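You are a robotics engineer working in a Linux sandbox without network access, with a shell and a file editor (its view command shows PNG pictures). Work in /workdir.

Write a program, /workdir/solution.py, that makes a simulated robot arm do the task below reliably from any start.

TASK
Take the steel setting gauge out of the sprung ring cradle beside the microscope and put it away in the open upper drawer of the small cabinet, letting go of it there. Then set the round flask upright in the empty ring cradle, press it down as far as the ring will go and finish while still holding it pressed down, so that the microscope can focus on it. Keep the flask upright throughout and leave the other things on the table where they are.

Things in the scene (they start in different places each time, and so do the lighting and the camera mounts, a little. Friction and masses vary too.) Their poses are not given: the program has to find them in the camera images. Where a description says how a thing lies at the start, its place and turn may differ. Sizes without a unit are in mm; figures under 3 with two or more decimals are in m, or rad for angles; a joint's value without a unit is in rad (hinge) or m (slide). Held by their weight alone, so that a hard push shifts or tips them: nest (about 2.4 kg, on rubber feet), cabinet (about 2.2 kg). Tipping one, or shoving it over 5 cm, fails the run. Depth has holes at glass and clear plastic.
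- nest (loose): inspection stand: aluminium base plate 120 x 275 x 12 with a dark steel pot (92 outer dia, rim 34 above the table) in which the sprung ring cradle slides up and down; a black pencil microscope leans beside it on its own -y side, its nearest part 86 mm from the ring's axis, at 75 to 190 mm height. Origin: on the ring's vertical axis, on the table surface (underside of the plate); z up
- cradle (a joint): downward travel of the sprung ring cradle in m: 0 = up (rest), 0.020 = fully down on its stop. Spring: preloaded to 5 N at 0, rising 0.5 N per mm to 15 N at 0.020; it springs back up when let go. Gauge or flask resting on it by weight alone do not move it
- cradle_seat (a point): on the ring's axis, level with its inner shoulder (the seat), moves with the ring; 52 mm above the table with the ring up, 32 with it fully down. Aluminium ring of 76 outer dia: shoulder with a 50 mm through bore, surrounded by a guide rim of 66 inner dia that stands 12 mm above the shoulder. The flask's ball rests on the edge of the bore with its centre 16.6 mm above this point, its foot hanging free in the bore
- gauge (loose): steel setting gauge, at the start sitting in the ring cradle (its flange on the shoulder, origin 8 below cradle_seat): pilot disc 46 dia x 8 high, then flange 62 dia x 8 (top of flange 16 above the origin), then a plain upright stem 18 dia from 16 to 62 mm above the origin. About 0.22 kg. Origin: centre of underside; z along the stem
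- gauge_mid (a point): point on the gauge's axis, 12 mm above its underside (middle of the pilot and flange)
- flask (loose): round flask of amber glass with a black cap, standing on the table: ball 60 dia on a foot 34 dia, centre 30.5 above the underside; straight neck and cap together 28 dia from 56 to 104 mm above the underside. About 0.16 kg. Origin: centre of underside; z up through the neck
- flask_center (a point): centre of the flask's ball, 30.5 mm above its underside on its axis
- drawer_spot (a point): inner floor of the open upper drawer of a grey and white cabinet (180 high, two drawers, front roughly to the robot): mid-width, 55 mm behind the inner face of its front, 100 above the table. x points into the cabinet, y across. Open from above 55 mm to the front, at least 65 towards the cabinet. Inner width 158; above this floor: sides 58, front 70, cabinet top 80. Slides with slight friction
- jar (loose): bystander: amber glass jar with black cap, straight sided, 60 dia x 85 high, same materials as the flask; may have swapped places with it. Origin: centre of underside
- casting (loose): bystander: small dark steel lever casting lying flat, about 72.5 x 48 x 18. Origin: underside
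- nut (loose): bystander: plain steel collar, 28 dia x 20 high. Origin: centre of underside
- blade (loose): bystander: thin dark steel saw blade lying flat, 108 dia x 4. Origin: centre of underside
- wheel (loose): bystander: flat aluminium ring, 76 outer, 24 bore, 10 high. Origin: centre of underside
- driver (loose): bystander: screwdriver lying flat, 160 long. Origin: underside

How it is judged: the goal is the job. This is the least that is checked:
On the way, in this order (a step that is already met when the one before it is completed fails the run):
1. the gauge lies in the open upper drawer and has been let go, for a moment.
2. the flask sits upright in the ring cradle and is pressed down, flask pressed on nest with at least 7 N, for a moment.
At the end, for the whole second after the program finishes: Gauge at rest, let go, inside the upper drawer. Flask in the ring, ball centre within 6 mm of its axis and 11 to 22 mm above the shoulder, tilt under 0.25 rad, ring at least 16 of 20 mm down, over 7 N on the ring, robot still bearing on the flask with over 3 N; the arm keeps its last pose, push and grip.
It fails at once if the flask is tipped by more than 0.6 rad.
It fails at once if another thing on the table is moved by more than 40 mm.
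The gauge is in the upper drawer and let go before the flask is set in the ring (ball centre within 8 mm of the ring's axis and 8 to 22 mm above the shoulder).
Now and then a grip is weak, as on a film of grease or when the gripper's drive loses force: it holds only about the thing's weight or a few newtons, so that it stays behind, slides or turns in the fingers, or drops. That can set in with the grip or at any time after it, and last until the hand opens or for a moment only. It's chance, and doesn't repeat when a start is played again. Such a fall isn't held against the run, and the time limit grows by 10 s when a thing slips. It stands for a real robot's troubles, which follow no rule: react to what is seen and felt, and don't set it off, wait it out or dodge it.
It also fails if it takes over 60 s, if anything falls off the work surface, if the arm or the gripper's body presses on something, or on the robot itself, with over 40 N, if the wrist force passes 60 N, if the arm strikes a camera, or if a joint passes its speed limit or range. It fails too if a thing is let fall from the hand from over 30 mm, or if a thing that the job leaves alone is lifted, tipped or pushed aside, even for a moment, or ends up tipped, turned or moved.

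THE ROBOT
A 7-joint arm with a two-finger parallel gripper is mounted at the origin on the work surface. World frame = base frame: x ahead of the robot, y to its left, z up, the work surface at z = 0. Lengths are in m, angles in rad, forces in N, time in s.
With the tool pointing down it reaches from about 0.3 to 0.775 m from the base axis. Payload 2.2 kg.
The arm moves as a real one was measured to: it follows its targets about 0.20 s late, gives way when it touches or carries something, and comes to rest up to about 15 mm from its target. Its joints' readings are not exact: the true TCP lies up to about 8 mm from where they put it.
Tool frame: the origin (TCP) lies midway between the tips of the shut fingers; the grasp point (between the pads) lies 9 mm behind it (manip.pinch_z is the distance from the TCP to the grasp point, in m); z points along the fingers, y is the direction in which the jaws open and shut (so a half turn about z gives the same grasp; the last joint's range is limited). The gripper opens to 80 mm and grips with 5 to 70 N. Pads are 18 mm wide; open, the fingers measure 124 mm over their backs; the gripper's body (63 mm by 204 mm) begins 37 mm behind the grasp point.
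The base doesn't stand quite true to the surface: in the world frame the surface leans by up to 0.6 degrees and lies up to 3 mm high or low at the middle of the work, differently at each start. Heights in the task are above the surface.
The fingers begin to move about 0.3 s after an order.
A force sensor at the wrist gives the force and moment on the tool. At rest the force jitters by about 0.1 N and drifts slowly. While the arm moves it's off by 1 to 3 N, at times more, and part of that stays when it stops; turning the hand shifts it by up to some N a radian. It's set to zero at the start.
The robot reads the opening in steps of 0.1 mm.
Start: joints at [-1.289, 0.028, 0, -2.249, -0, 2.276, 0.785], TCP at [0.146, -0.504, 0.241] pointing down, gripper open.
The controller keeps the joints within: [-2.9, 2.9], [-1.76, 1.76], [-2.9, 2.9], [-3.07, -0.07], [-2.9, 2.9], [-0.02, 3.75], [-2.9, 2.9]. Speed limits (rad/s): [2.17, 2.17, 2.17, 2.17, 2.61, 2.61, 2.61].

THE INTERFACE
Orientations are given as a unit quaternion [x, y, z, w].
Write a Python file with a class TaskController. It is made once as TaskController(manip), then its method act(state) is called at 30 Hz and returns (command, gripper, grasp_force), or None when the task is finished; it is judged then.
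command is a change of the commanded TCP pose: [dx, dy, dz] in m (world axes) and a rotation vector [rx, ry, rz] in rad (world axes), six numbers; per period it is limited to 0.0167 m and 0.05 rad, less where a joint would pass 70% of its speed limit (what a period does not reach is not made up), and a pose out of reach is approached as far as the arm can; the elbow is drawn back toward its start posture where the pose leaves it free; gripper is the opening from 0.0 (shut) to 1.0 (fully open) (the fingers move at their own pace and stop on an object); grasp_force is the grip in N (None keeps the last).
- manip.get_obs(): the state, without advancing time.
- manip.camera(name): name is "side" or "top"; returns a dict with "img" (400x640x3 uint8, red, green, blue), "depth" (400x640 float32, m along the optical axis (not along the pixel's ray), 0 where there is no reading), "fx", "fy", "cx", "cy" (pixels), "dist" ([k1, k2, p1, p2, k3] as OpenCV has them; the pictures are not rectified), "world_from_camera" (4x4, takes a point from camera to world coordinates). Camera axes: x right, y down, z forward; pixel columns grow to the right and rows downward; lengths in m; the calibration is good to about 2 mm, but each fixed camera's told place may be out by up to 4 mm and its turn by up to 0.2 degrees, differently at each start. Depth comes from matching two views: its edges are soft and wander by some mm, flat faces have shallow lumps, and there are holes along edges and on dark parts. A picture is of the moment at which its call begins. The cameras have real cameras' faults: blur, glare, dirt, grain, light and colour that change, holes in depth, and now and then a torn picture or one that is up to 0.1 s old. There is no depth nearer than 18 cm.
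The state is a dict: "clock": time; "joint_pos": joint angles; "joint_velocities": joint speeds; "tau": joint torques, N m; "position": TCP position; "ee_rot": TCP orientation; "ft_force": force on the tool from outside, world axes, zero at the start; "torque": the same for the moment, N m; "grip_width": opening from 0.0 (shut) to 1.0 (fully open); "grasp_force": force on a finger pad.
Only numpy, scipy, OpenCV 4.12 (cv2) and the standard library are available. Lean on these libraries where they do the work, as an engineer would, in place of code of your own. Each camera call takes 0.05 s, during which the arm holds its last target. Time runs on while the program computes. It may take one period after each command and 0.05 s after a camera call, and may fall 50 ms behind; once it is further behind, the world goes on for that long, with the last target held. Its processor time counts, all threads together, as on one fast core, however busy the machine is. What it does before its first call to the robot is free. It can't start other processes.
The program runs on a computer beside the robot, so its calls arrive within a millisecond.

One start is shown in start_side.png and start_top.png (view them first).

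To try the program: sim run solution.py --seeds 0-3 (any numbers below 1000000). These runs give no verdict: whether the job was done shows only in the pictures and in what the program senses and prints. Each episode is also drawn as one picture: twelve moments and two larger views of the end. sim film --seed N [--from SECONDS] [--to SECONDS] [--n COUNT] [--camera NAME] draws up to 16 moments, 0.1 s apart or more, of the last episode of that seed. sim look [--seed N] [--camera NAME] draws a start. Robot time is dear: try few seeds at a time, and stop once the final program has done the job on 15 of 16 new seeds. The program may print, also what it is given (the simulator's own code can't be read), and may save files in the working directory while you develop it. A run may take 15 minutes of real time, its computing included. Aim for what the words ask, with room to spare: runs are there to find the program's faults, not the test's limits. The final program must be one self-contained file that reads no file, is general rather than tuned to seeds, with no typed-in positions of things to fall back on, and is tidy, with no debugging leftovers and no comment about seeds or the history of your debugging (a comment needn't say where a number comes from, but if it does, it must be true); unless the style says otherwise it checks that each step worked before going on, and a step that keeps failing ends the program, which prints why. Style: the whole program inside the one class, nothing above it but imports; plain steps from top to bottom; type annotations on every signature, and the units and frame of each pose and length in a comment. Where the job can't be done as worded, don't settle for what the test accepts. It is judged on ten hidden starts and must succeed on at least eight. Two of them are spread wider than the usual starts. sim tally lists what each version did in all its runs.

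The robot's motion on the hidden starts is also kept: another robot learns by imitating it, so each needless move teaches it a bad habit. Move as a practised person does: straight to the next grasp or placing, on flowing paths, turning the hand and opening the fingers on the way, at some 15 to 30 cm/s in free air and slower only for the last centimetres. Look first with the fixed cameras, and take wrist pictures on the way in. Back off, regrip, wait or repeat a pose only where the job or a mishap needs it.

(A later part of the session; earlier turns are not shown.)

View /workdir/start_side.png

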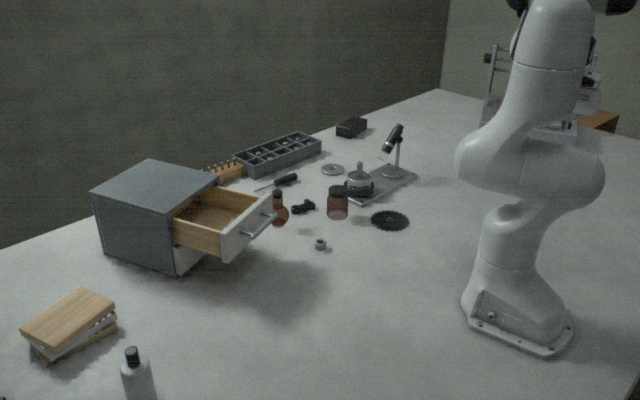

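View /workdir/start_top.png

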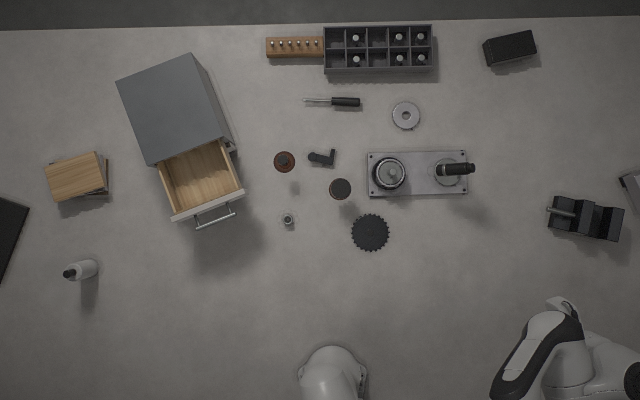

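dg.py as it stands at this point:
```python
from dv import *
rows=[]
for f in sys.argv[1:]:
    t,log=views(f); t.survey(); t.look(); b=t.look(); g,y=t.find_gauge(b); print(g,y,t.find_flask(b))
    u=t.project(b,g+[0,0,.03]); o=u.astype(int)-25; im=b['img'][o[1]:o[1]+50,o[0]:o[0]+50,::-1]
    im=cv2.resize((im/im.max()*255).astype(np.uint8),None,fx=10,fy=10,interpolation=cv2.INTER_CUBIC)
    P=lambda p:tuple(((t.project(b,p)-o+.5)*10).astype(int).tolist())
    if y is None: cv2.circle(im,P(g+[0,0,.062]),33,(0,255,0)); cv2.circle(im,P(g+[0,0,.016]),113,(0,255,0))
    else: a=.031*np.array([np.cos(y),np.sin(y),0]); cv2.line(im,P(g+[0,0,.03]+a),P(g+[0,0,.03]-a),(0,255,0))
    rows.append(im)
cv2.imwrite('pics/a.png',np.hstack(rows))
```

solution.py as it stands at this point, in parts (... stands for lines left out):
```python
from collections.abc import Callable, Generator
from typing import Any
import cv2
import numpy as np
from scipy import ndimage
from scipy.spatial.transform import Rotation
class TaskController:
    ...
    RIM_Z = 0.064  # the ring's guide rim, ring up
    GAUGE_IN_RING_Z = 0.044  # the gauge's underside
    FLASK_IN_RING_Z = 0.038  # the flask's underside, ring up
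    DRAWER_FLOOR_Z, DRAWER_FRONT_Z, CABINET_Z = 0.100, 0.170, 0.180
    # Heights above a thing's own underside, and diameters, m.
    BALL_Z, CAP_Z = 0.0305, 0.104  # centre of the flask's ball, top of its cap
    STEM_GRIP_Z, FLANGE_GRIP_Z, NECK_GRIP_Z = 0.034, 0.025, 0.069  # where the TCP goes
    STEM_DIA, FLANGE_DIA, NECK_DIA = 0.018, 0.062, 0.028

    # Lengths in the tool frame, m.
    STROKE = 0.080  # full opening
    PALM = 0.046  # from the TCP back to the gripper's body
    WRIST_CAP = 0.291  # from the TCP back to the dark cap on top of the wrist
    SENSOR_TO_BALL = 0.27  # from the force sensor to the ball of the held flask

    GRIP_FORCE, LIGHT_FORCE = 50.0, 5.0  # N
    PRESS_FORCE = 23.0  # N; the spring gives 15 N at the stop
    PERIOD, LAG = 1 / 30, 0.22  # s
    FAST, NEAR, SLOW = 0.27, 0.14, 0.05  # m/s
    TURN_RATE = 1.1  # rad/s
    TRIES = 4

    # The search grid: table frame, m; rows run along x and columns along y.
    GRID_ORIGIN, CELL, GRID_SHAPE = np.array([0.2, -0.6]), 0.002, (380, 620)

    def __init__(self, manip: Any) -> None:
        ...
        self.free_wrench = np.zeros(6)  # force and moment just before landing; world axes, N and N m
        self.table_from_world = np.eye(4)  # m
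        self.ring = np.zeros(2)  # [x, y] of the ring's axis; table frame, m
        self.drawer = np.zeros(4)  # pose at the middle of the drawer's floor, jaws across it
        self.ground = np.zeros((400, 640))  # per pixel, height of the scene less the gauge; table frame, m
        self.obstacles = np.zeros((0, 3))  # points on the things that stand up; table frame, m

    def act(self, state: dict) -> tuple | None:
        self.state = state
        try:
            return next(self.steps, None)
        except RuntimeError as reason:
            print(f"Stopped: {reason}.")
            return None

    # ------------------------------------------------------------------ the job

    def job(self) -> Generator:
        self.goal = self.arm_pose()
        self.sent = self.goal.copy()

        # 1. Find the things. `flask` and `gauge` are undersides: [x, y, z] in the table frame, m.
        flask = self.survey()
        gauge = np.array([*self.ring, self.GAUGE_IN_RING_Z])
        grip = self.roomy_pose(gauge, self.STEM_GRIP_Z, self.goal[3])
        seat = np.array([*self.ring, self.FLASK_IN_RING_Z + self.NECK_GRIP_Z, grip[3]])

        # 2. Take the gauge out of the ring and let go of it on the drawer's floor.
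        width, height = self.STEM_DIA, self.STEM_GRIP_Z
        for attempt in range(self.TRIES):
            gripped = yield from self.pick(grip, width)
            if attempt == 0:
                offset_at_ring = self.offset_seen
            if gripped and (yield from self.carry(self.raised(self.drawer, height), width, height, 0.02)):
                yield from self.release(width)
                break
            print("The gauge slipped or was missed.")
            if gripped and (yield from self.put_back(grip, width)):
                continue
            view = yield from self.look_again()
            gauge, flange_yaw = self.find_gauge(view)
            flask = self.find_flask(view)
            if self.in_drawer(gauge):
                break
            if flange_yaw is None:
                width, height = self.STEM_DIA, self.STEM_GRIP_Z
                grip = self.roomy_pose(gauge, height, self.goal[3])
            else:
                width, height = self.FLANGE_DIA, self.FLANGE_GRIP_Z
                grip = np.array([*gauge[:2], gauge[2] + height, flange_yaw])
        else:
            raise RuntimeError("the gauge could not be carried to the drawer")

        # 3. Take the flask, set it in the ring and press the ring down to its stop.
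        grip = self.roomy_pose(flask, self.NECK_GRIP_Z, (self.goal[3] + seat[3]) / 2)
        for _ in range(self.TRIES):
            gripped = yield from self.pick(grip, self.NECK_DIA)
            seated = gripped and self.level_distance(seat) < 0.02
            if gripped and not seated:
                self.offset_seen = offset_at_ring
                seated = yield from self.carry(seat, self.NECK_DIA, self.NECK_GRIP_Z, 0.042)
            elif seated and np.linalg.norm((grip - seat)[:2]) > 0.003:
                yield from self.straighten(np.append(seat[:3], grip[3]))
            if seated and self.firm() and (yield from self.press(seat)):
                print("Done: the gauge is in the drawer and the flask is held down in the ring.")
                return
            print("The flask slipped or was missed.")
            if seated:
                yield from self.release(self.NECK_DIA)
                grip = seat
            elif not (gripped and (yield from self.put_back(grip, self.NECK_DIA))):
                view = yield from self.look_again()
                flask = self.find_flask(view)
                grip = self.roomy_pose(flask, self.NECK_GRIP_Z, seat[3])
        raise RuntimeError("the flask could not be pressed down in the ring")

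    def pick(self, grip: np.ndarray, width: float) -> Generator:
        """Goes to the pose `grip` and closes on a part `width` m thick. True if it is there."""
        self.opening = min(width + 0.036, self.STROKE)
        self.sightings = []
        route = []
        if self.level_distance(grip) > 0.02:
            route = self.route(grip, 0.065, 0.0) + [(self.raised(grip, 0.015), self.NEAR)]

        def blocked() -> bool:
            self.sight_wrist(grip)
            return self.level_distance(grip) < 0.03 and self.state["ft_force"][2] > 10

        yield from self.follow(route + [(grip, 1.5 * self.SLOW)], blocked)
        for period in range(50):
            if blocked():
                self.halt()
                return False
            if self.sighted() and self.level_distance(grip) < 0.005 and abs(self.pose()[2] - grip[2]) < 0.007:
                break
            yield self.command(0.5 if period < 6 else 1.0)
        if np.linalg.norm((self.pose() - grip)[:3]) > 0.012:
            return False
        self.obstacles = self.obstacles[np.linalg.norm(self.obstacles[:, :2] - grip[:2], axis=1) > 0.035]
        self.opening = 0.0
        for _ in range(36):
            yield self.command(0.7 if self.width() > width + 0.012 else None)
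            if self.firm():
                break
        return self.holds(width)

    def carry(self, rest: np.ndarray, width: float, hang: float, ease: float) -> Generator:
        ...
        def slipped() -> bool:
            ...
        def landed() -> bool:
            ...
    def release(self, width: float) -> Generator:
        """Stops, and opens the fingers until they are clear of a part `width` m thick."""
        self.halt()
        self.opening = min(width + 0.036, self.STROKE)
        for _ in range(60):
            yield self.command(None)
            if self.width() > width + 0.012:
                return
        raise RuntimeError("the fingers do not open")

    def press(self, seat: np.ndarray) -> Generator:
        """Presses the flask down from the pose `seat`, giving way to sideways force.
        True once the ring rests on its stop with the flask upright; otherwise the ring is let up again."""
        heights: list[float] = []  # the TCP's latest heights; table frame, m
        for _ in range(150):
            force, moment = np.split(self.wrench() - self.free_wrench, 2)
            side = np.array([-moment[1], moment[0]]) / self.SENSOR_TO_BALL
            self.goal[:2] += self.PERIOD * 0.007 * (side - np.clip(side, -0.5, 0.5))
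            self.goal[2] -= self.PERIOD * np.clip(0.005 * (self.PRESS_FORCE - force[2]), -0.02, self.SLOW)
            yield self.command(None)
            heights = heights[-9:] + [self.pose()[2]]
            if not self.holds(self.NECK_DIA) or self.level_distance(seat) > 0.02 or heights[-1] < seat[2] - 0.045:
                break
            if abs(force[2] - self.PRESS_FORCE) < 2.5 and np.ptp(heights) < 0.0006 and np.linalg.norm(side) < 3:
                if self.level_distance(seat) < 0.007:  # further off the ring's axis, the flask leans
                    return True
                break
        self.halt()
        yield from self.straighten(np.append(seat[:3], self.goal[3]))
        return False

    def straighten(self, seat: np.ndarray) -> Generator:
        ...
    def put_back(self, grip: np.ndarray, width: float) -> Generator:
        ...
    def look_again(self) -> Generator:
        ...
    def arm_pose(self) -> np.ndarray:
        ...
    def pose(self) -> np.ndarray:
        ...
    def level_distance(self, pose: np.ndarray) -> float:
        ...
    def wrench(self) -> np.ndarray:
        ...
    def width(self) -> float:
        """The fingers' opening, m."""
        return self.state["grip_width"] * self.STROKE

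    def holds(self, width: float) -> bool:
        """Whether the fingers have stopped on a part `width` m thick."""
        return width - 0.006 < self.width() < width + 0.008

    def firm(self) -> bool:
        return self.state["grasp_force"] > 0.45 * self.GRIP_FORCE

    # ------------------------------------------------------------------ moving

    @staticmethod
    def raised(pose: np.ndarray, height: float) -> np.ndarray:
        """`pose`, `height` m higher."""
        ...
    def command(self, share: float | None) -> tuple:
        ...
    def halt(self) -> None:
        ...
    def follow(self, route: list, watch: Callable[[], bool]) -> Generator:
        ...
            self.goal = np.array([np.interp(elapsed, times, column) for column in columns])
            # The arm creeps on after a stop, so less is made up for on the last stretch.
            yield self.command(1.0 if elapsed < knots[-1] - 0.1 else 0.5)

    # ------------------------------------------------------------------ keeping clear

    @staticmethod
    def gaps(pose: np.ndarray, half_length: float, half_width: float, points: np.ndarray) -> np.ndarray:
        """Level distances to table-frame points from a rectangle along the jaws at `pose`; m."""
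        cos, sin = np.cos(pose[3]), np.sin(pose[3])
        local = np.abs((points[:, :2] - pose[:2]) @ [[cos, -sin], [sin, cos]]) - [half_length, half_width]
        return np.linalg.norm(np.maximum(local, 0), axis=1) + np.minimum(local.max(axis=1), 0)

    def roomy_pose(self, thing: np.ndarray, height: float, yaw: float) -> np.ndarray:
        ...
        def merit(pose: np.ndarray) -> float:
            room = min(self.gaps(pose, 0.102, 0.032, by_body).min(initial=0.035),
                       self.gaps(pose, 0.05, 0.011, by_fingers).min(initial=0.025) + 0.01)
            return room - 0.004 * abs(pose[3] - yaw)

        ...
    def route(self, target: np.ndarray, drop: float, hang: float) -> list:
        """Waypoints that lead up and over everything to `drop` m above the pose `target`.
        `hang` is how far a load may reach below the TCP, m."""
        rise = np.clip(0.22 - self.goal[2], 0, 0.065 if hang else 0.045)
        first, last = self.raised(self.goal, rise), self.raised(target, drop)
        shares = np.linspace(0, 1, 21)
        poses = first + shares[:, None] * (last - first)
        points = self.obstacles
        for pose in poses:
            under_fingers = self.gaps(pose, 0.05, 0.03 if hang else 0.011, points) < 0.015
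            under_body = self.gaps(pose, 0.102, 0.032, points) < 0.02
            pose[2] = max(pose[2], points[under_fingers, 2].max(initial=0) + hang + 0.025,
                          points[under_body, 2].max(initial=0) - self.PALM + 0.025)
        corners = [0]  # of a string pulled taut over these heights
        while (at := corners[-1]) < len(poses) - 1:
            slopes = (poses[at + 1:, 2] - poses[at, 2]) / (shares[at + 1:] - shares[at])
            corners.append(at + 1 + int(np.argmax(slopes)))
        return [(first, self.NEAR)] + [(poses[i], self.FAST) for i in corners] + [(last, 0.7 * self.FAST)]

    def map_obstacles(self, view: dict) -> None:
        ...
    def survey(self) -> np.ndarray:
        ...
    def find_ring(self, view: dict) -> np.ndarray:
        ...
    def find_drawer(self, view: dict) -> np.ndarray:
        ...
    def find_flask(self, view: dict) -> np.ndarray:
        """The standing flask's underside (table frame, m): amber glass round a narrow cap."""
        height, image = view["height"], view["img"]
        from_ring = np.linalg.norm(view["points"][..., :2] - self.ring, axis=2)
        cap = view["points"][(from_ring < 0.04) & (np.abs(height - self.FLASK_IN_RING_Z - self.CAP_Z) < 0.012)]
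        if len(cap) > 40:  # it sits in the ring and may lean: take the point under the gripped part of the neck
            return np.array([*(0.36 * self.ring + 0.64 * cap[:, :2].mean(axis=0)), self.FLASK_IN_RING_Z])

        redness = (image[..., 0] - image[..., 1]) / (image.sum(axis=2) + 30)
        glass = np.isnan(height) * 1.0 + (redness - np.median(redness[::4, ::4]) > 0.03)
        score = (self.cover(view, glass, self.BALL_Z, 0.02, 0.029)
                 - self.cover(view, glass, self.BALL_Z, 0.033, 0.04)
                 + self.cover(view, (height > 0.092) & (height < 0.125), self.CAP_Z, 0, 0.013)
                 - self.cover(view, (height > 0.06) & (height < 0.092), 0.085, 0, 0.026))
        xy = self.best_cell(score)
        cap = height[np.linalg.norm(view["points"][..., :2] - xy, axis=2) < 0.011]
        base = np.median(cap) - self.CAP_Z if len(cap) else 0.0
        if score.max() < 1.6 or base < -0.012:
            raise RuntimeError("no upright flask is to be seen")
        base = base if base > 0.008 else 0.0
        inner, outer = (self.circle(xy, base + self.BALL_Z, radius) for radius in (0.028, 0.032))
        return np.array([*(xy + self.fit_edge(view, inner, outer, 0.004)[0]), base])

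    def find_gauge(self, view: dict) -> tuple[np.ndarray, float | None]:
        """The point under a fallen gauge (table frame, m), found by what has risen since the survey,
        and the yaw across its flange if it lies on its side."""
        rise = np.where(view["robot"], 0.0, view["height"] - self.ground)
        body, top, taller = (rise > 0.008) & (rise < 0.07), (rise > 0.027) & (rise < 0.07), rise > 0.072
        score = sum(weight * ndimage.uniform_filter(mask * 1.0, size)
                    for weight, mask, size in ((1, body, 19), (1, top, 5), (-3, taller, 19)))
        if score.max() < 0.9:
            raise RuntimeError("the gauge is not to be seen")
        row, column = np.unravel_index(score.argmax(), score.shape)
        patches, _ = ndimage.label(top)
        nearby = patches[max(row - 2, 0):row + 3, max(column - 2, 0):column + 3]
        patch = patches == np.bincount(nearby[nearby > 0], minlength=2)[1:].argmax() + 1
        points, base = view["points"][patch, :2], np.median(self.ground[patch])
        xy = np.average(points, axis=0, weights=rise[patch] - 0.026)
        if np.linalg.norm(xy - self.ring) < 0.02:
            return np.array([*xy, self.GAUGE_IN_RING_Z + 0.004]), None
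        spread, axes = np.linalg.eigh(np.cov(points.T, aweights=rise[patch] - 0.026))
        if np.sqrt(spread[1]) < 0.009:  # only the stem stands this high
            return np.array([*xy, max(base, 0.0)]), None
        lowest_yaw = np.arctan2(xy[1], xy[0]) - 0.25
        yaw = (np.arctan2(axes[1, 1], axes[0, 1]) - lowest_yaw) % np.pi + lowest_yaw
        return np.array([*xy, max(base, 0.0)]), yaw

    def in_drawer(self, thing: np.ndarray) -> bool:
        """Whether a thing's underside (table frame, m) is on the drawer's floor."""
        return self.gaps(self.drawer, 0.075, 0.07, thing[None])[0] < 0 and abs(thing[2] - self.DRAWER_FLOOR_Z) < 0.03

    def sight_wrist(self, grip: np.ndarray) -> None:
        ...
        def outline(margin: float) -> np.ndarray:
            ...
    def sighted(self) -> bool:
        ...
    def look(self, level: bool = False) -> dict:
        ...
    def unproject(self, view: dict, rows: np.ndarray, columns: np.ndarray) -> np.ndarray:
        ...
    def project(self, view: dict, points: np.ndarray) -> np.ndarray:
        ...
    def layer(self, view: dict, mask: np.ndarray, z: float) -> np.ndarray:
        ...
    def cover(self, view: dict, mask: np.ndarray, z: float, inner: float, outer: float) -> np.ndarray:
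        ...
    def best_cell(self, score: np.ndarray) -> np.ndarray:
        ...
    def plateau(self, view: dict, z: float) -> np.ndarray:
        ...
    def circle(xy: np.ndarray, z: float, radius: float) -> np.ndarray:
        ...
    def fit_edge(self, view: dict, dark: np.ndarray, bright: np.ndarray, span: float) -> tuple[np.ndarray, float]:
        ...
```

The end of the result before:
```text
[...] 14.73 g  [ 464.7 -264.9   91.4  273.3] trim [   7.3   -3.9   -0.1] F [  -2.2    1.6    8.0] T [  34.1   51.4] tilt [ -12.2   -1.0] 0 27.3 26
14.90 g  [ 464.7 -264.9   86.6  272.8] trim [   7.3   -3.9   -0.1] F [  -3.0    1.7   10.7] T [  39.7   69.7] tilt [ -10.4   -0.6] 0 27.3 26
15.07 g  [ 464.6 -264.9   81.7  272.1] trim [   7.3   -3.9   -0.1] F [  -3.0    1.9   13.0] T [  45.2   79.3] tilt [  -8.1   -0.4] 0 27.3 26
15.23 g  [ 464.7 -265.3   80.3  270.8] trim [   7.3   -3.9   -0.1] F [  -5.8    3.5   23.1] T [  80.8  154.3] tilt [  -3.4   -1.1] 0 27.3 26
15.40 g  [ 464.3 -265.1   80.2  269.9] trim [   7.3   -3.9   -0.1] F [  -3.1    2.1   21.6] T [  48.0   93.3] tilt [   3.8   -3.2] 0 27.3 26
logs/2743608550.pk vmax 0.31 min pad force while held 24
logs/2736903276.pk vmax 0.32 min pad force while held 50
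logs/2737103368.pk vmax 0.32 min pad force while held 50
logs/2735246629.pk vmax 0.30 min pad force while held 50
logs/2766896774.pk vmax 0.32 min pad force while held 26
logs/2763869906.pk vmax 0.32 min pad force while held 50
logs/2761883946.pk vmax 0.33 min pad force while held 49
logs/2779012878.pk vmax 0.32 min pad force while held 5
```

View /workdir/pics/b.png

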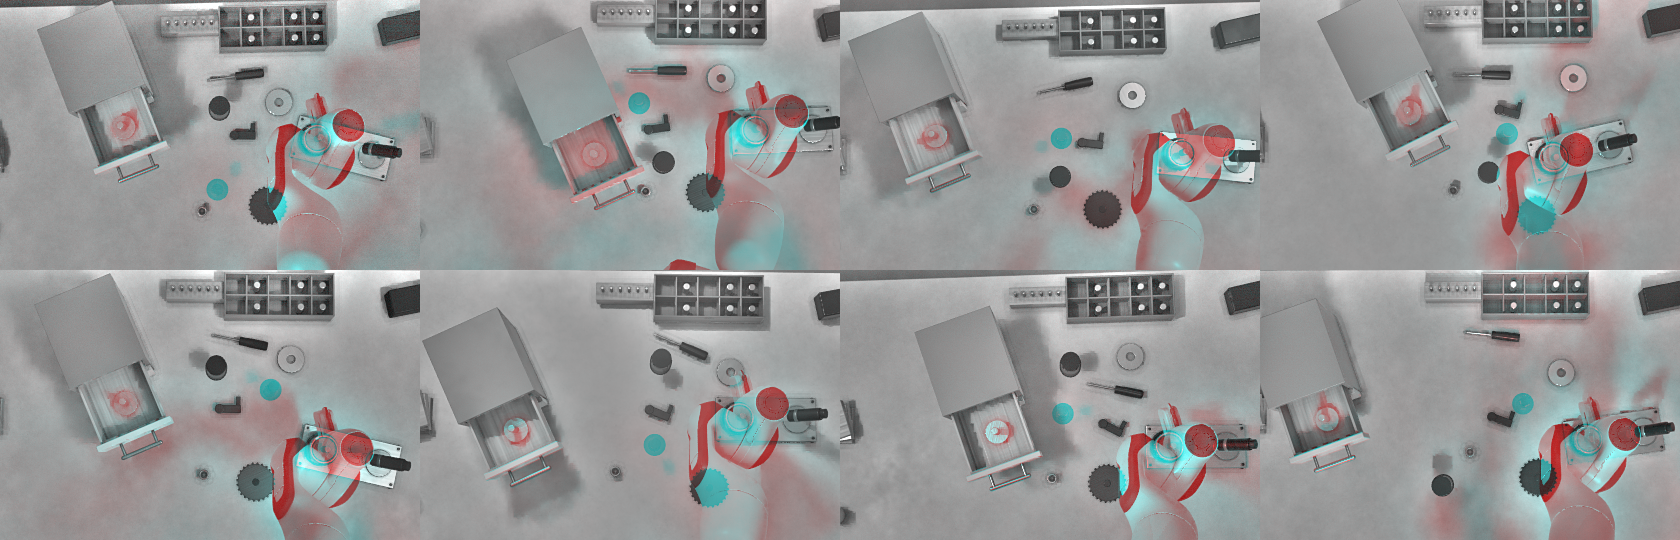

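```bash
cd /workdir; python3 - <<'E'
import re
s=open('solution.py').read()
def rep(a,b):
    global s
    assert a in s,a
    s=s.replace(a,b)
rep("""    def firm(self) -> bool:
        return self.state["grasp_force"] > 0.45 * self.GRIP_FORCE""","""    def firm(self) -> bool:
        \"\"\"Whether the pads press with most of the full grip.\"\"\"
        return self.state["grasp_force"] > 0.67 * self.GRIP_FORCE""")
rep("0.27, 0.14, 0.05  # m/s","0.25, 0.14, 0.05  # m/s")
rep("    PALM = 0.046","    SPARE_OPENING = 0.036  # how much wider than a part the fingers open\n    BODY = (0.102, 0.032)  # half length along the jaws and half width of the gripper's body\n    FINGERS = (0.050, 0.011)  # the same for the opened fingers\n    LOAD = (0.050, 0.030)  # the same for the fingers with a thing in them\n    PALM = 0.046")
rep("width + 0.036","width + self.SPARE_OPENING")
rep('''    def gaps(pose: np.ndarray, half_length: float, half_width: float, points: np.ndarray) -> np.ndarray:
        """Level distances to table-frame points from a rectangle along the jaws at `pose`; m."""''','''    def gaps(pose: np.ndarray, half_size: tuple[float, float], points: np.ndarray) -> np.ndarray:
        """Level distances to table-frame points from a rectangle along the jaws at `pose`,
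        negative inside it; m."""''')
rep("- [half_length, half_width]","- half_size")
rep("pose, 0.102, 0.032,","pose, self.BODY,")
rep("pose, 0.05, 0.011,","pose, self.FINGERS,")
rep("pose, 0.05, 0.03 if hang else 0.011,","pose, self.LOAD if hang else self.FINGERS,")
rep("self.drawer, 0.075, 0.07,","self.drawer, (0.075, 0.07),")
rep("""        if score.max() < 0.9:
            raise RuntimeError("the gauge is not to be seen")
        row, column = np.unravel_index(score.argmax(), score.shape)
        patches, _ = ndimage.label(top)
        nearby = patches[max(row - 2, 0):row + 3, max(column - 2, 0):column + 3]
        patch = patches == np.bincount(nearby[nearby > 0], minlength=2)[1:].argmax() + 1
""","""        best = np.unravel_index((score * top).argmax(), score.shape)
        patches, _ = ndimage.label(top)
        patch = top & (patches == patches[best])
        if score[best] < 0.9 or patch.sum() < 5:
            raise RuntimeError("the gauge is not to be seen")
""")
for n,t in dict(job='None',pick='bool',carry='bool',release='None',press='bool',straighten='None',put_back='bool',look_again='dict',follow='None').items():
    s,k=re.subn(r"(def %s\(.*\)) -> Generator:"%n,r"\1 -> Generator[tuple, None, %s]:"%t,s); assert k==1,n
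rep("    def act(self, state: dict) -> tuple | None:\n","    def act(self, state: dict) -> tuple | None:\n        \"\"\"The next order, or None once the job is done or has been given up.\"\"\"\n")
rep("        width, height = self.STEM_DIA, self.STEM_GRIP_Z\n        for attempt","        width, height = self.STEM_DIA, self.STEM_GRIP_Z  # of the gripped part, m\n        for attempt")
rep("offset_at_ring = self.offset_seen\n","offset_at_ring = self.offset_seen  # table frame minus arm frame there, m\n")
rep("        # 1. Find the things. `flask` and `gauge` are undersides: [x, y, z] in the table frame, m.","        # 1. Find the things. `flask` and `gauge` are undersides: [x, y, z] in the table frame, m.\n        # `grip` is the pose of the next grasp, `seat` the pose with the flask in the ring, ring up.")
rep("/ self.SENSOR_TO_BALL\n","/ self.SENSOR_TO_BALL  # force on the ball, world x and y, N\n")
rep("        base = base if base > 0.008 else 0.0\n","        base = base if base > 0.008 else 0.0  # height of what it stands on, m\n")
open('solution.py','w').write(s)
E
python3 dg.py logs/2165572921.pk logs/2165665289.pk logs/2385678986.pk logs/2492068855.pk; awk 'length>120' solution.py; sed -n 78,260p solution.py; sim run solution.py --seeds 200-207 | tee f1.txt | grep -v drawn
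```

```text
[ 0.55887849 -0.00629544  0.        ] 2.7477147494892287 [ 0.6308     -0.10293333  0.        ]
[0.61004989 0.11378039 0.        ] 0.3467296169251227 [0.60986667 0.03093333 0.        ]
[0.53579016 0.03816251 0.        ] None [0.60573333 0.0388     0.        ]
[0.53082252 0.18385714 0.09707066] None [ 0.55906667 -0.06093333  0.        ]
            return None

    # ------------------------------------------------------------------ the job

    def job(self) -> Generator[tuple, None, None]:
        self.goal = self.arm_pose()
        self.sent = self.goal.copy()

        # 1. Find the things. `flask` and `gauge` are undersides: [x, y, z] in the table frame, m.
        # `grip` is the pose of the next grasp, `seat` the pose with the flask in the ring, ring up.
        flask = self.survey()
        gauge = np.array([*self.ring, self.GAUGE_IN_RING_Z])
        grip = self.roomy_pose(gauge, self.STEM_GRIP_Z, self.goal[3])
        seat = np.array([*self.ring, self.FLASK_IN_RING_Z + self.NECK_GRIP_Z, grip[3]])

        # 2. Take the gauge out of the ring and let go of it on the drawer's floor.
        width, height = self.STEM_DIA, self.STEM_GRIP_Z  # of the gripped part, m
        for attempt in range(self.TRIES):
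            gripped = yield from self.pick(grip, width)
            if attempt == 0:
                offset_at_ring = self.offset_seen  # table frame minus arm frame there, m
            if gripped and (yield from self.carry(self.raised(self.drawer, height), width, height, 0.02)):
                yield from self.release(width)
                break
            print("The gauge slipped or was missed.")
            if gripped and (yield from self.put_back(grip, width)):
                continue
            view = yield from self.look_again()
            gauge, flange_yaw = self.find_gauge(view)
            flask = self.find_flask(view)
            if self.in_drawer(gauge):
                break
            if flange_yaw is None:
                width, height = self.STEM_DIA, self.STEM_GRIP_Z
                grip = self.roomy_pose(gauge, height, self.goal[3])
            else:
                width, height = self.FLANGE_DIA, self.FLANGE_GRIP_Z
                grip = np.array([*gauge[:2], gauge[2] + height, flange_yaw])
        else:
            raise RuntimeError("the gauge could not be carried to the drawer")

        # 3. Take the flask, set it in the ring and press the ring down to its stop.
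        grip = self.roomy_pose(flask, self.NECK_GRIP_Z, (self.goal[3] + seat[3]) / 2)
        for _ in range(self.TRIES):
            gripped = yield from self.pick(grip, self.NECK_DIA)
            seated = gripped and self.level_distance(seat) < 0.02
            if gripped and not seated:
                self.offset_seen = offset_at_ring
                seated = yield from self.carry(seat, self.NECK_DIA, self.NECK_GRIP_Z, 0.042)
            elif seated and np.linalg.norm((grip - seat)[:2]) > 0.003:
                yield from self.straighten(np.append(seat[:3], grip[3]))
            if seated and self.firm() and (yield from self.press(seat)):
                print("Done: the gauge is in the drawer and the flask is held down in the ring.")
                return
            print("The flask slipped or was missed.")
            if seated:
                yield from self.release(self.NECK_DIA)
                grip = seat
            elif not (gripped and (yield from self.put_back(grip, self.NECK_DIA))):
                view = yield from self.look_again()
                flask = self.find_flask(view)
                grip = self.roomy_pose(flask, self.NECK_GRIP_Z, seat[3])
        raise RuntimeError("the flask could not be pressed down in the ring")

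    def pick(self, grip: np.ndarray, width: float) -> Generator[tuple, None, bool]:
        """Goes to the pose `grip` and closes on a part `width` m thick. True if it is there."""
        self.opening = min(width + self.SPARE_OPENING, self.STROKE)
        self.sightings = []
        route = []
        if self.level_distance(grip) > 0.02:
            route = self.route(grip, 0.065, 0.0) + [(self.raised(grip, 0.015), self.NEAR)]

        def blocked() -> bool:
            self.sight_wrist(grip)
            return self.level_distance(grip) < 0.03 and self.state["ft_force"][2] > 10

        yield from self.follow(route + [(grip, 1.5 * self.SLOW)], blocked)
        for period in range(50):
            if blocked():
                self.halt()
                return False
            if self.sighted() and self.level_distance(grip) < 0.005 and abs(self.pose()[2] - grip[2]) < 0.007:
                break
            yield self.command(0.5 if period < 6 else 1.0)
        if np.linalg.norm((self.pose() - grip)[:3]) > 0.012:
            return False
        self.obstacles = self.obstacles[np.linalg.norm(self.obstacles[:, :2] - grip[:2], axis=1) > 0.035]
        self.opening = 0.0
        for _ in range(36):
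            yield self.command(0.7 if self.width() > width + 0.012 else None)
            if self.firm():
                break
        return self.holds(width)

    def carry(self, rest: np.ndarray, width: float, hang: float, ease: float) -> Generator[tuple, None, bool]:
        """Carries a part `width` m thick, of a thing that reaches `hang` m below the TCP, to the pose
        `rest`, the last `ease` m slowly, until it is felt to land.
        False if it is lost, or if the grip weakens as it is lifted."""
        start = self.pose()
        route = self.route(rest, 0.06, hang + 0.015)
        route += [(self.raised(rest, ease), self.NEAR), (self.raised(rest, -0.035), self.SLOW)]
        wrenches: list[np.ndarray] = []

        def slipped() -> bool:
            return not self.holds(width) or (not self.firm() and self.level_distance(start) < 0.008)

        def landed() -> bool:
            if self.level_distance(rest) > 0.025:
                return False
            wrenches.append(self.wrench())
            self.free_wrench = np.median(wrenches[:15], axis=0)
            push = min(wrench[2] for wrench in wrenches[-2:]) - self.free_wrench[2]
            above = self.pose()[2] - rest[2]
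            return push > (3.5 if above < 0.025 else 8.0) or above < -0.009

        yield from self.follow(route, lambda: slipped() or landed())
        if slipped():
            self.halt()
            return False
        if self.level_distance(rest) > 0.025 or self.pose()[2] > rest[2] + 0.04:
            raise RuntimeError("the way down is blocked")
        return True

    def release(self, width: float) -> Generator[tuple, None, None]:
        """Stops, and opens the fingers until they are clear of a part `width` m thick."""
        self.halt()
        self.opening = min(width + self.SPARE_OPENING, self.STROKE)
        for _ in range(60):
            yield self.command(None)
            if self.width() > width + 0.012:
                return
        raise RuntimeError("the fingers do not open")

    def press(self, seat: np.ndarray) -> Generator[tuple, None, bool]:
        """Presses the flask down from the pose `seat`, giving way to sideways force.
        True once the ring rests on its stop with the flask upright; otherwise the ring is let up again."""
        heights: list[float] = []  # the TCP's latest heights; table frame, m
        for _ in range(150):
            force, moment = np.split(self.wrench() - self.free_wrench, 2)
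            side = np.array([-moment[1], moment[0]]) / self.SENSOR_TO_BALL  # force on the ball, world x and y, N
            self.goal[:2] += self.PERIOD * 0.007 * (side - np.clip(side, -0.5, 0.5))
            self.goal[2] -= self.PERIOD * np.clip(0.005 * (self.PRESS_FORCE - force[2]), -0.02, self.SLOW)
            yield self.command(None)
            heights = heights[-9:] + [self.pose()[2]]
            if not self.holds(self.NECK_DIA) or self.level_distance(seat) > 0.02 or heights[-1] < seat[2] - 0.045:
                break
            if abs(force[2] - self.PRESS_FORCE) < 2.5 and np.ptp(heights) < 0.0006 and np.linalg.norm(side) < 3:
                if self.level_distance(seat) < 0.007:  # further off the ring's axis, the flask leans
                    return True
                break
        self.halt()
        yield from self.straighten(np.append(seat[:3], self.goal[3]))
        return False

    def straighten(self, seat: np.ndarray) -> Generator[tuple, None, None]:
        """Draws the neck of a flask that leans in the ring to the pose `seat`, in a grip light
        enough to let it swivel, then grips firmly again."""
        self.grip_force = self.LIGHT_FORCE
        for _ in range(9):
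            yield self.command(None)
        yield from self.follow([(self.raised(seat, -0.009), 0.5 * self.SLOW)], lambda: False)
        for _ in range(45):
            if self.level_distance(seat) < 0.0025:
                break
            yield self.command(1.0)
        self.grip_force = self.GRIP_FORCE
        for _ in range(20):
            yield self.command(None)
            if self.firm():
                break

    def put_back(self, grip: np.ndarray, width: float) -> Generator[tuple, None, bool]:
        """Sets a weakly held thing back at the pose `grip` and opens the fingers from its `width` (m).
        False if it has fallen, or if the hand is no longer above that pose."""
        if self.level_distance(grip) > 0.01 or not self.holds(width):
            return False
        free = self.state["ft_force"][2]
        yield from self.follow([(grip, self.SLOW)],
                               lambda: self.state["ft_force"][2] > free + 6 or not self.holds(width))
        if not self.holds(width):
            self.halt()
            return False
        yield from self.release(width)
seed 200: ran (17.85 s, 0.13 s of it while the program computed)
  peaks (forces smoothed over 0.04 s; joint_speed as a share of its limit): {'wrist_N': 21.93, 'joint_speed': 0.28}
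  printed:
    Done: the gauge is in the drawer and the flask is held down in the ring.
seed 201: ran (18.52 s, 0.14 s of it while the program computed)
  peaks (forces smoothed over 0.04 s; joint_speed as a share of its limit): {'wrist_N': 22.18, 'joint_speed': 0.31}
  printed:
    Done: the gauge is in the drawer and the flask is held down in the ring.
seed 202: ran (17.29 s, 0.16 s of it while the program computed)
  peaks (forces smoothed over 0.04 s; joint_speed as a share of its limit): {'wrist_N': 24.12, 'joint_speed': 0.32}
  printed:
    Done: the gauge is in the drawer and the flask is held down in the ring.
seed 203: ran (17.24 s, 0.12 s of it while the program computed)
  peaks (forces smoothed over 0.04 s; joint_speed as a share of its limit): {'wrist_N': 21.24, 'joint_speed': 0.31}
  printed:
    Done: the gauge is in the drawer and the flask is held down in the ring.
seed 204: ran (17.66 s, 0.11 s of it while the program computed)
  peaks (forces smoothed over 0.04 s; joint_speed as a share of its limit): {'wrist_N': 21.62, 'joint_speed': 0.21}
  printed:
    Done: the gauge is in the drawer and the flask is held down in the ring.
seed 205: ran (19.24 s, 0.12 s of it while the program computed)
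  peaks (forces smoothed over 0.04 s; joint_speed as a share of its limit): {'wrist_N': 22.21, 'joint_speed': 0.28}
  printed:
    Done: the gauge is in the drawer and the flask is held down in the ring.
seed 206: ran (18.55 s, 0.1 s of it while the program computed)
  peaks (forces smoothed over 0.04 s; joint_speed as a share of its limit): {'wrist_N': 21.62, 'joint_speed': 0.28}
  printed:
    Done: the gauge is in the drawer and the flask is held down in the ring.
seed 207: ran (20.36 s, 0.16 s of it while the program computed)
  peaks (forces smoothed over 0.04 s; joint_speed as a share of its limit): {'wrist_N': 23.21, 'joint_speed': 0.28}
  printed:
    The flask slipped or was missed.
    Done: the gauge is in the drawer and the flask is held down in the ring.
8 run
```

```bash
cd /workdir; sim run solution.py --seeds 208-215 | tee f2.txt | grep -v drawn; cat > ends.py <<'E'
import re,cv2,numpy as np
for k,f in enumerate(('f1.txt','f2.txt')):
    T=[]
    for s,p in sorted(re.findall(r'seed (\d+) drawn, picture: (\S+)',open(f).read())):
        im=cv2.imread(p); a=im[745:1005,90:520]; b=cv2.resize(im[815:965,700:1060],None,fx=260/150,fy=260/150,interpolation=cv2.INTER_CUBIC)
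        t=np.hstack([a,b]).copy(); cv2.putText(t,s,(5,20),0,.7,(0,0,255),2); T.append(t)
    cv2.imwrite(f'pics/e{k}.png',np.vstack([np.hstack(T[i:i+2]) for i in range(0,8,2)]))
E
python3 ends.py
```

View /workdir/pics/e0.png

View /workdir/pics/e1.png

```text
seed 208: ran (20.53 s, 0.18 s of it while the program computed)
  peaks (forces smoothed over 0.04 s; joint_speed as a share of its limit): {'wrist_N': 21.77, 'joint_speed': 0.32}
  printed:
    The gauge slipped or was missed.
    Done: the gauge is in the drawer and the flask is held down in the ring.
seed 209: ran (18.35 s, 0.17 s of it while the program computed)
  peaks (forces smoothed over 0.04 s; joint_speed as a share of its limit): {'wrist_N': 20.99, 'joint_speed': 0.33}
  printed:
    Done: the gauge is in the drawer and the flask is held down in the ring.
seed 210: ran (16.44 s, 0.19 s of it while the program computed)
  peaks (forces smoothed over 0.04 s; joint_speed as a share of its limit): {'wrist_N': 22.64, 'joint_speed': 0.32}
  printed:
    Done: the gauge is in the drawer and the flask is held down in the ring.
seed 211: ran (17.9 s, 0.18 s of it while the program computed)
  peaks (forces smoothed over 0.04 s; joint_speed as a share of its limit): {'wrist_N': 21.58, 'joint_speed': 0.27}
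  printed:
    Done: the gauge is in the drawer and the flask is held down in the ring.
seed 212: ran (18.54 s, 0.11 s of it while the program computed)
  peaks (forces smoothed over 0.04 s; joint_speed as a share of its limit): {'wrist_N': 20.9, 'joint_speed': 0.44}
  printed:
    Done: the gauge is in the drawer and the flask is held down in the ring.
seed 213: ran (17.24 s, 0.09 s of it while the program computed)
  peaks (forces smoothed over 0.04 s; joint_speed as a share of its limit): {'wrist_N': 22.9, 'joint_speed': 0.41}
  printed:
    Done: the gauge is in the drawer and the flask is held down in the ring.
seed 214: ran (17.62 s, 0.13 s of it while the program computed)
  peaks (forces smoothed over 0.04 s; joint_speed as a share of its limit): {'wrist_N': 21.73, 'joint_speed': 0.37}
  printed:
    Done: the gauge is in the drawer and the flask is held down in the ring.
seed 215: ran (17.57 s, 0.11 s of it while the program computed)
  peaks (forces smoothed over 0.04 s; joint_speed as a share of its limit): {'wrist_N': 21.18, 'joint_speed': 0.35}
  printed:
    Done: the gauge is in the drawer and the flask is held down in the ring.
8 run
```

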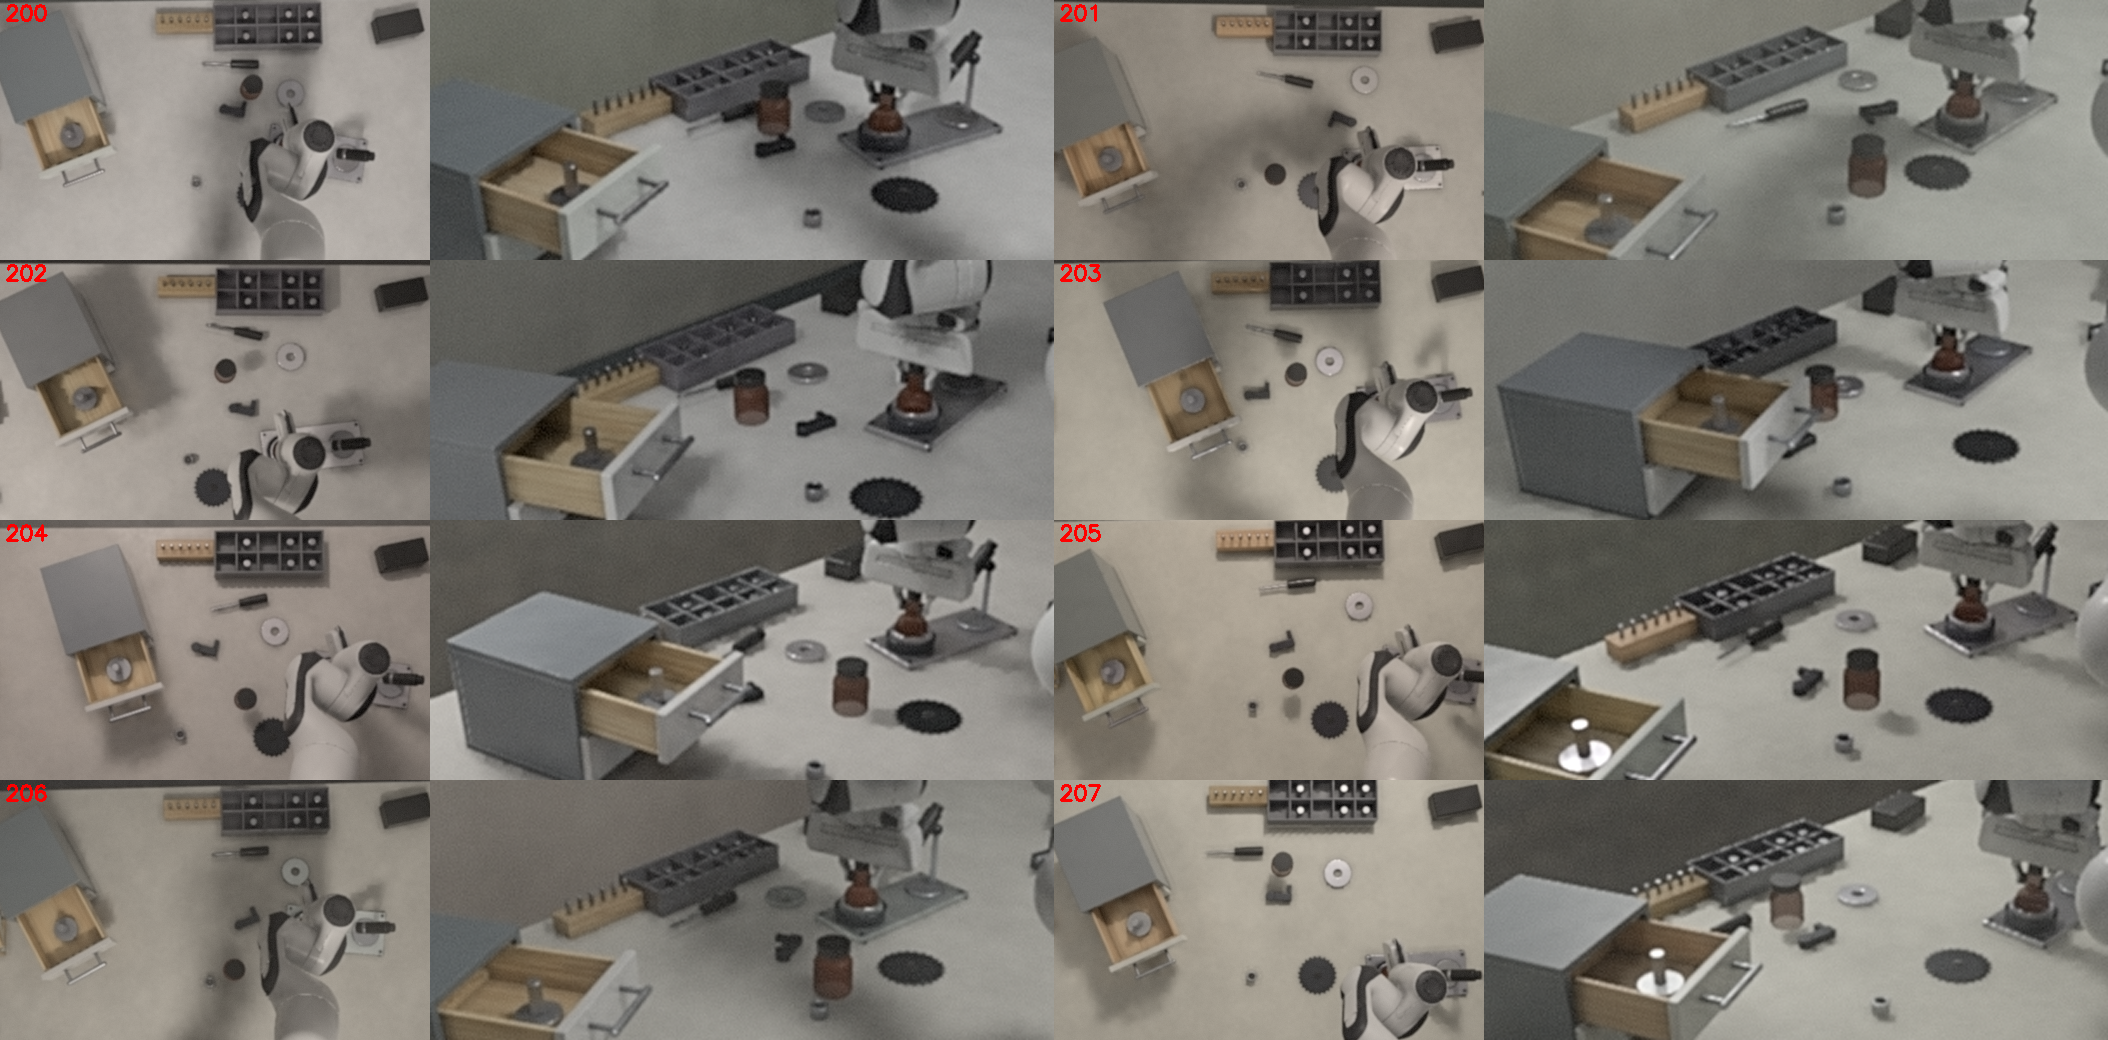

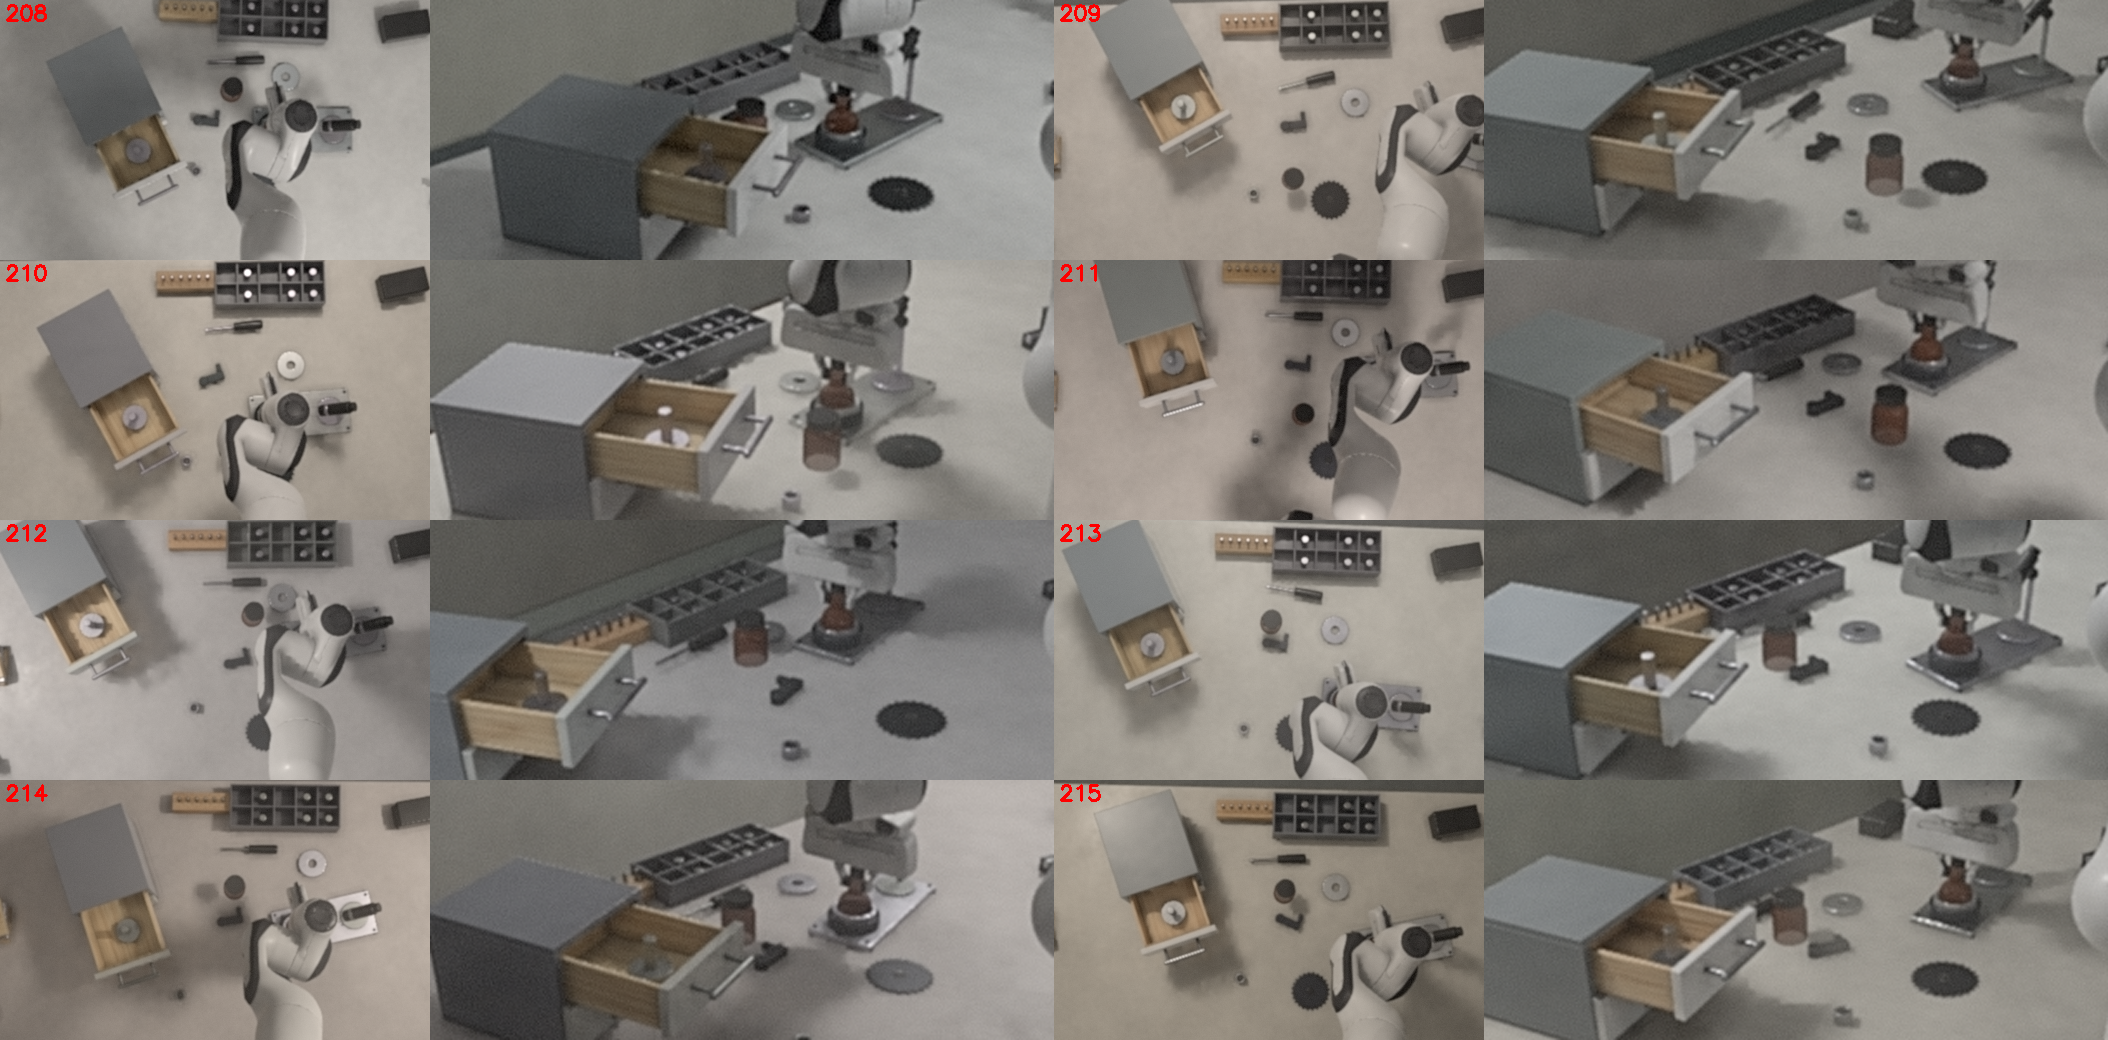

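```bash
cd /workdir; sim film --seed 207 --from 11 --to 17 --n 12; sim film --seed 208 --from 3.5 --to 8 --n 12; python3 -c "
import cv2,glob,numpy as np
a=[cv2.imread(sorted(glob.glob(f'pics/part_*{s}*'))[-1]) for s in (207,208)]; cv2.imwrite('pics/a.png',np.vstack(a))"; sim tally | tail -25; grep -n -i -E "seed|debug|open\(|pickle" solution.py
```

View /workdir/pics/a.png

```text
picture: /workdir/pics/part_1_207.png
picture: /workdir/pics/part_2_208.png
versions 1-2: 14 runs
version 3, exp1.py: 2 runs, on seeds 0-1; peak wrist force 9 N, highest fall 0 mm, largest shift of a thing to be left alone 0 mm
version 4, dev.py: 3 runs, on seeds 0-2; peak wrist force 29 N, highest fall 1 mm, largest shift of a thing to be left alone 0 mm
version 5, dev.py: 3 runs, on seeds 0-2; peak wrist force 32 N, highest fall 3 mm, largest shift of a thing to be left alone 2 mm
version 6, dev.py: 4 runs, on seeds 0-3; peak wrist force 23 N, highest fall 0 mm, largest shift of a thing to be left alone 0 mm
version 7, dev.py: 2 runs, on seeds 4-5; peak wrist force 5 N, highest fall 103 mm, largest shift of a thing to be left alone 18 mm
version 8, dev.py: 4 runs, on seeds 4-5,7,9; peak wrist force 23 N, highest fall 142 mm, largest shift of a thing to be left alone 9 mm
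version 9, dev.py: 4 runs, on seeds 6,8,10-11; peak wrist force 23 N, highest fall 32 mm, largest shift of a thing to be left alone 0 mm
version 10, dev.py: 3 runs, on seeds 2,10,12; peak wrist force 23 N, highest fall 6 mm, largest shift of a thing to be left alone 0 mm
version 11, dev.py: 2 runs, on seeds 0,13; peak wrist force 23 N, highest fall 0 mm, largest shift of a thing to be left alone 0 mm
version 12, dev.py: 1 runs, on seeds 13; peak wrist force 20 N, highest fall 0 mm, largest shift of a thing to be left alone 0 mm
version 13, dev.py: 8 runs, on seeds 100-107; peak wrist force 24 N, highest fall 0 mm, largest shift of a thing to be left alone 0 mm
version 14, solution.py as it stands: 16 runs, on seeds 200-215; peak wrist force 24 N, highest fall 0 mm, largest shift of a thing to be left alone 0 mm
```

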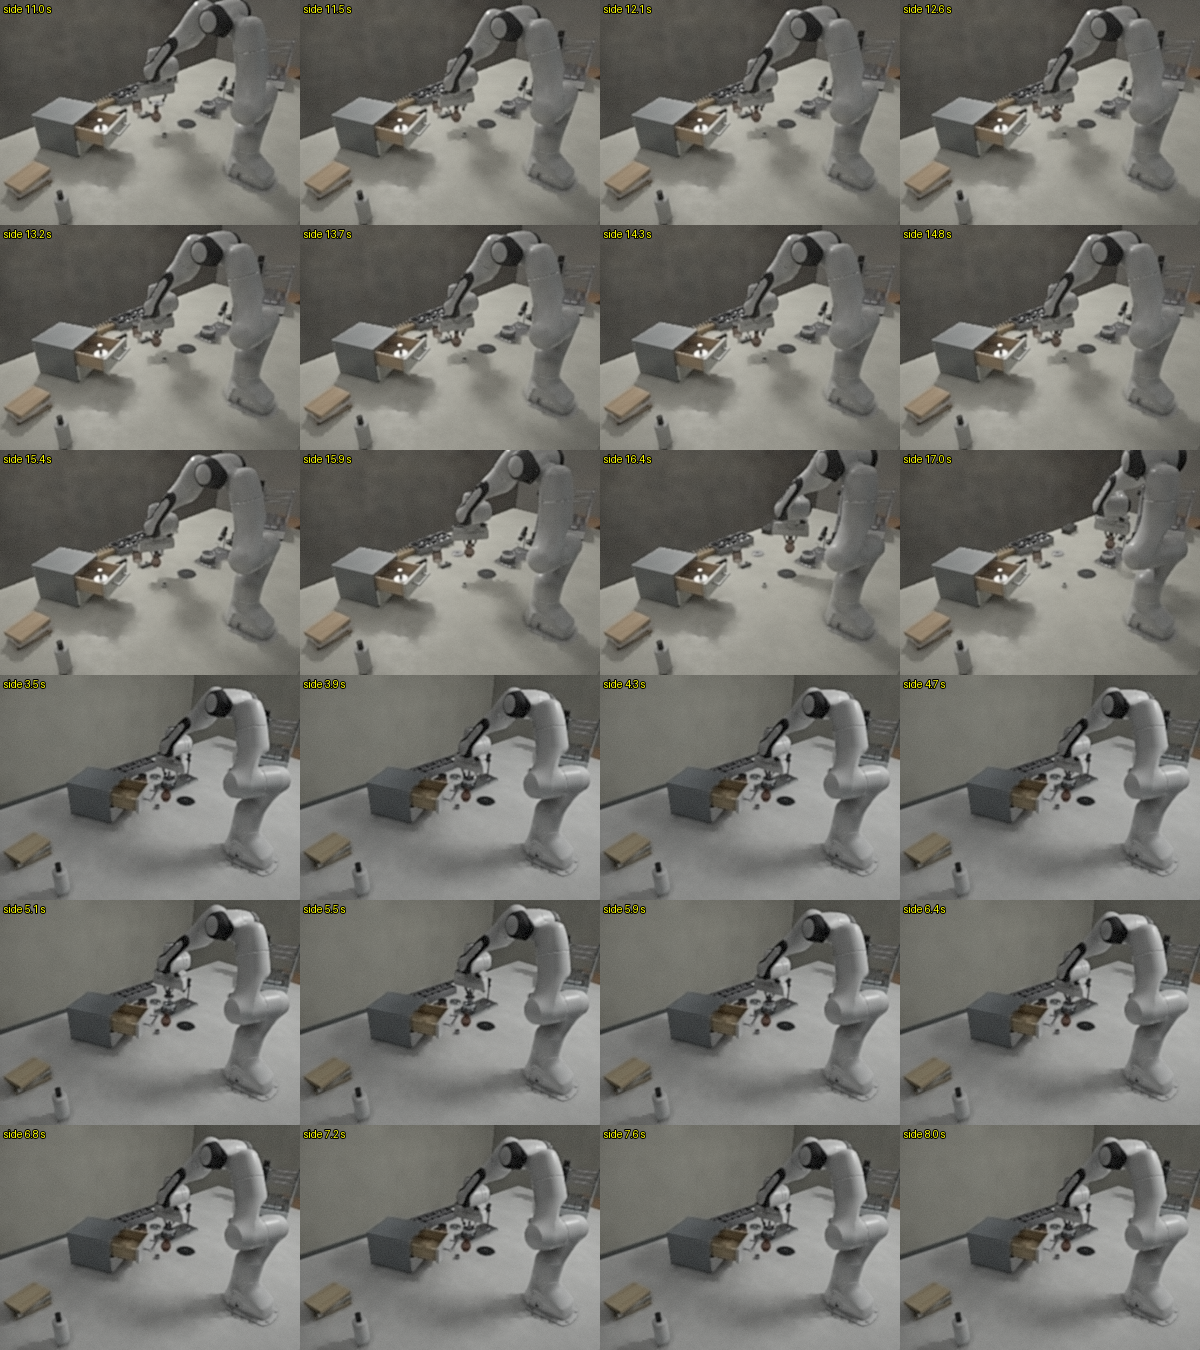

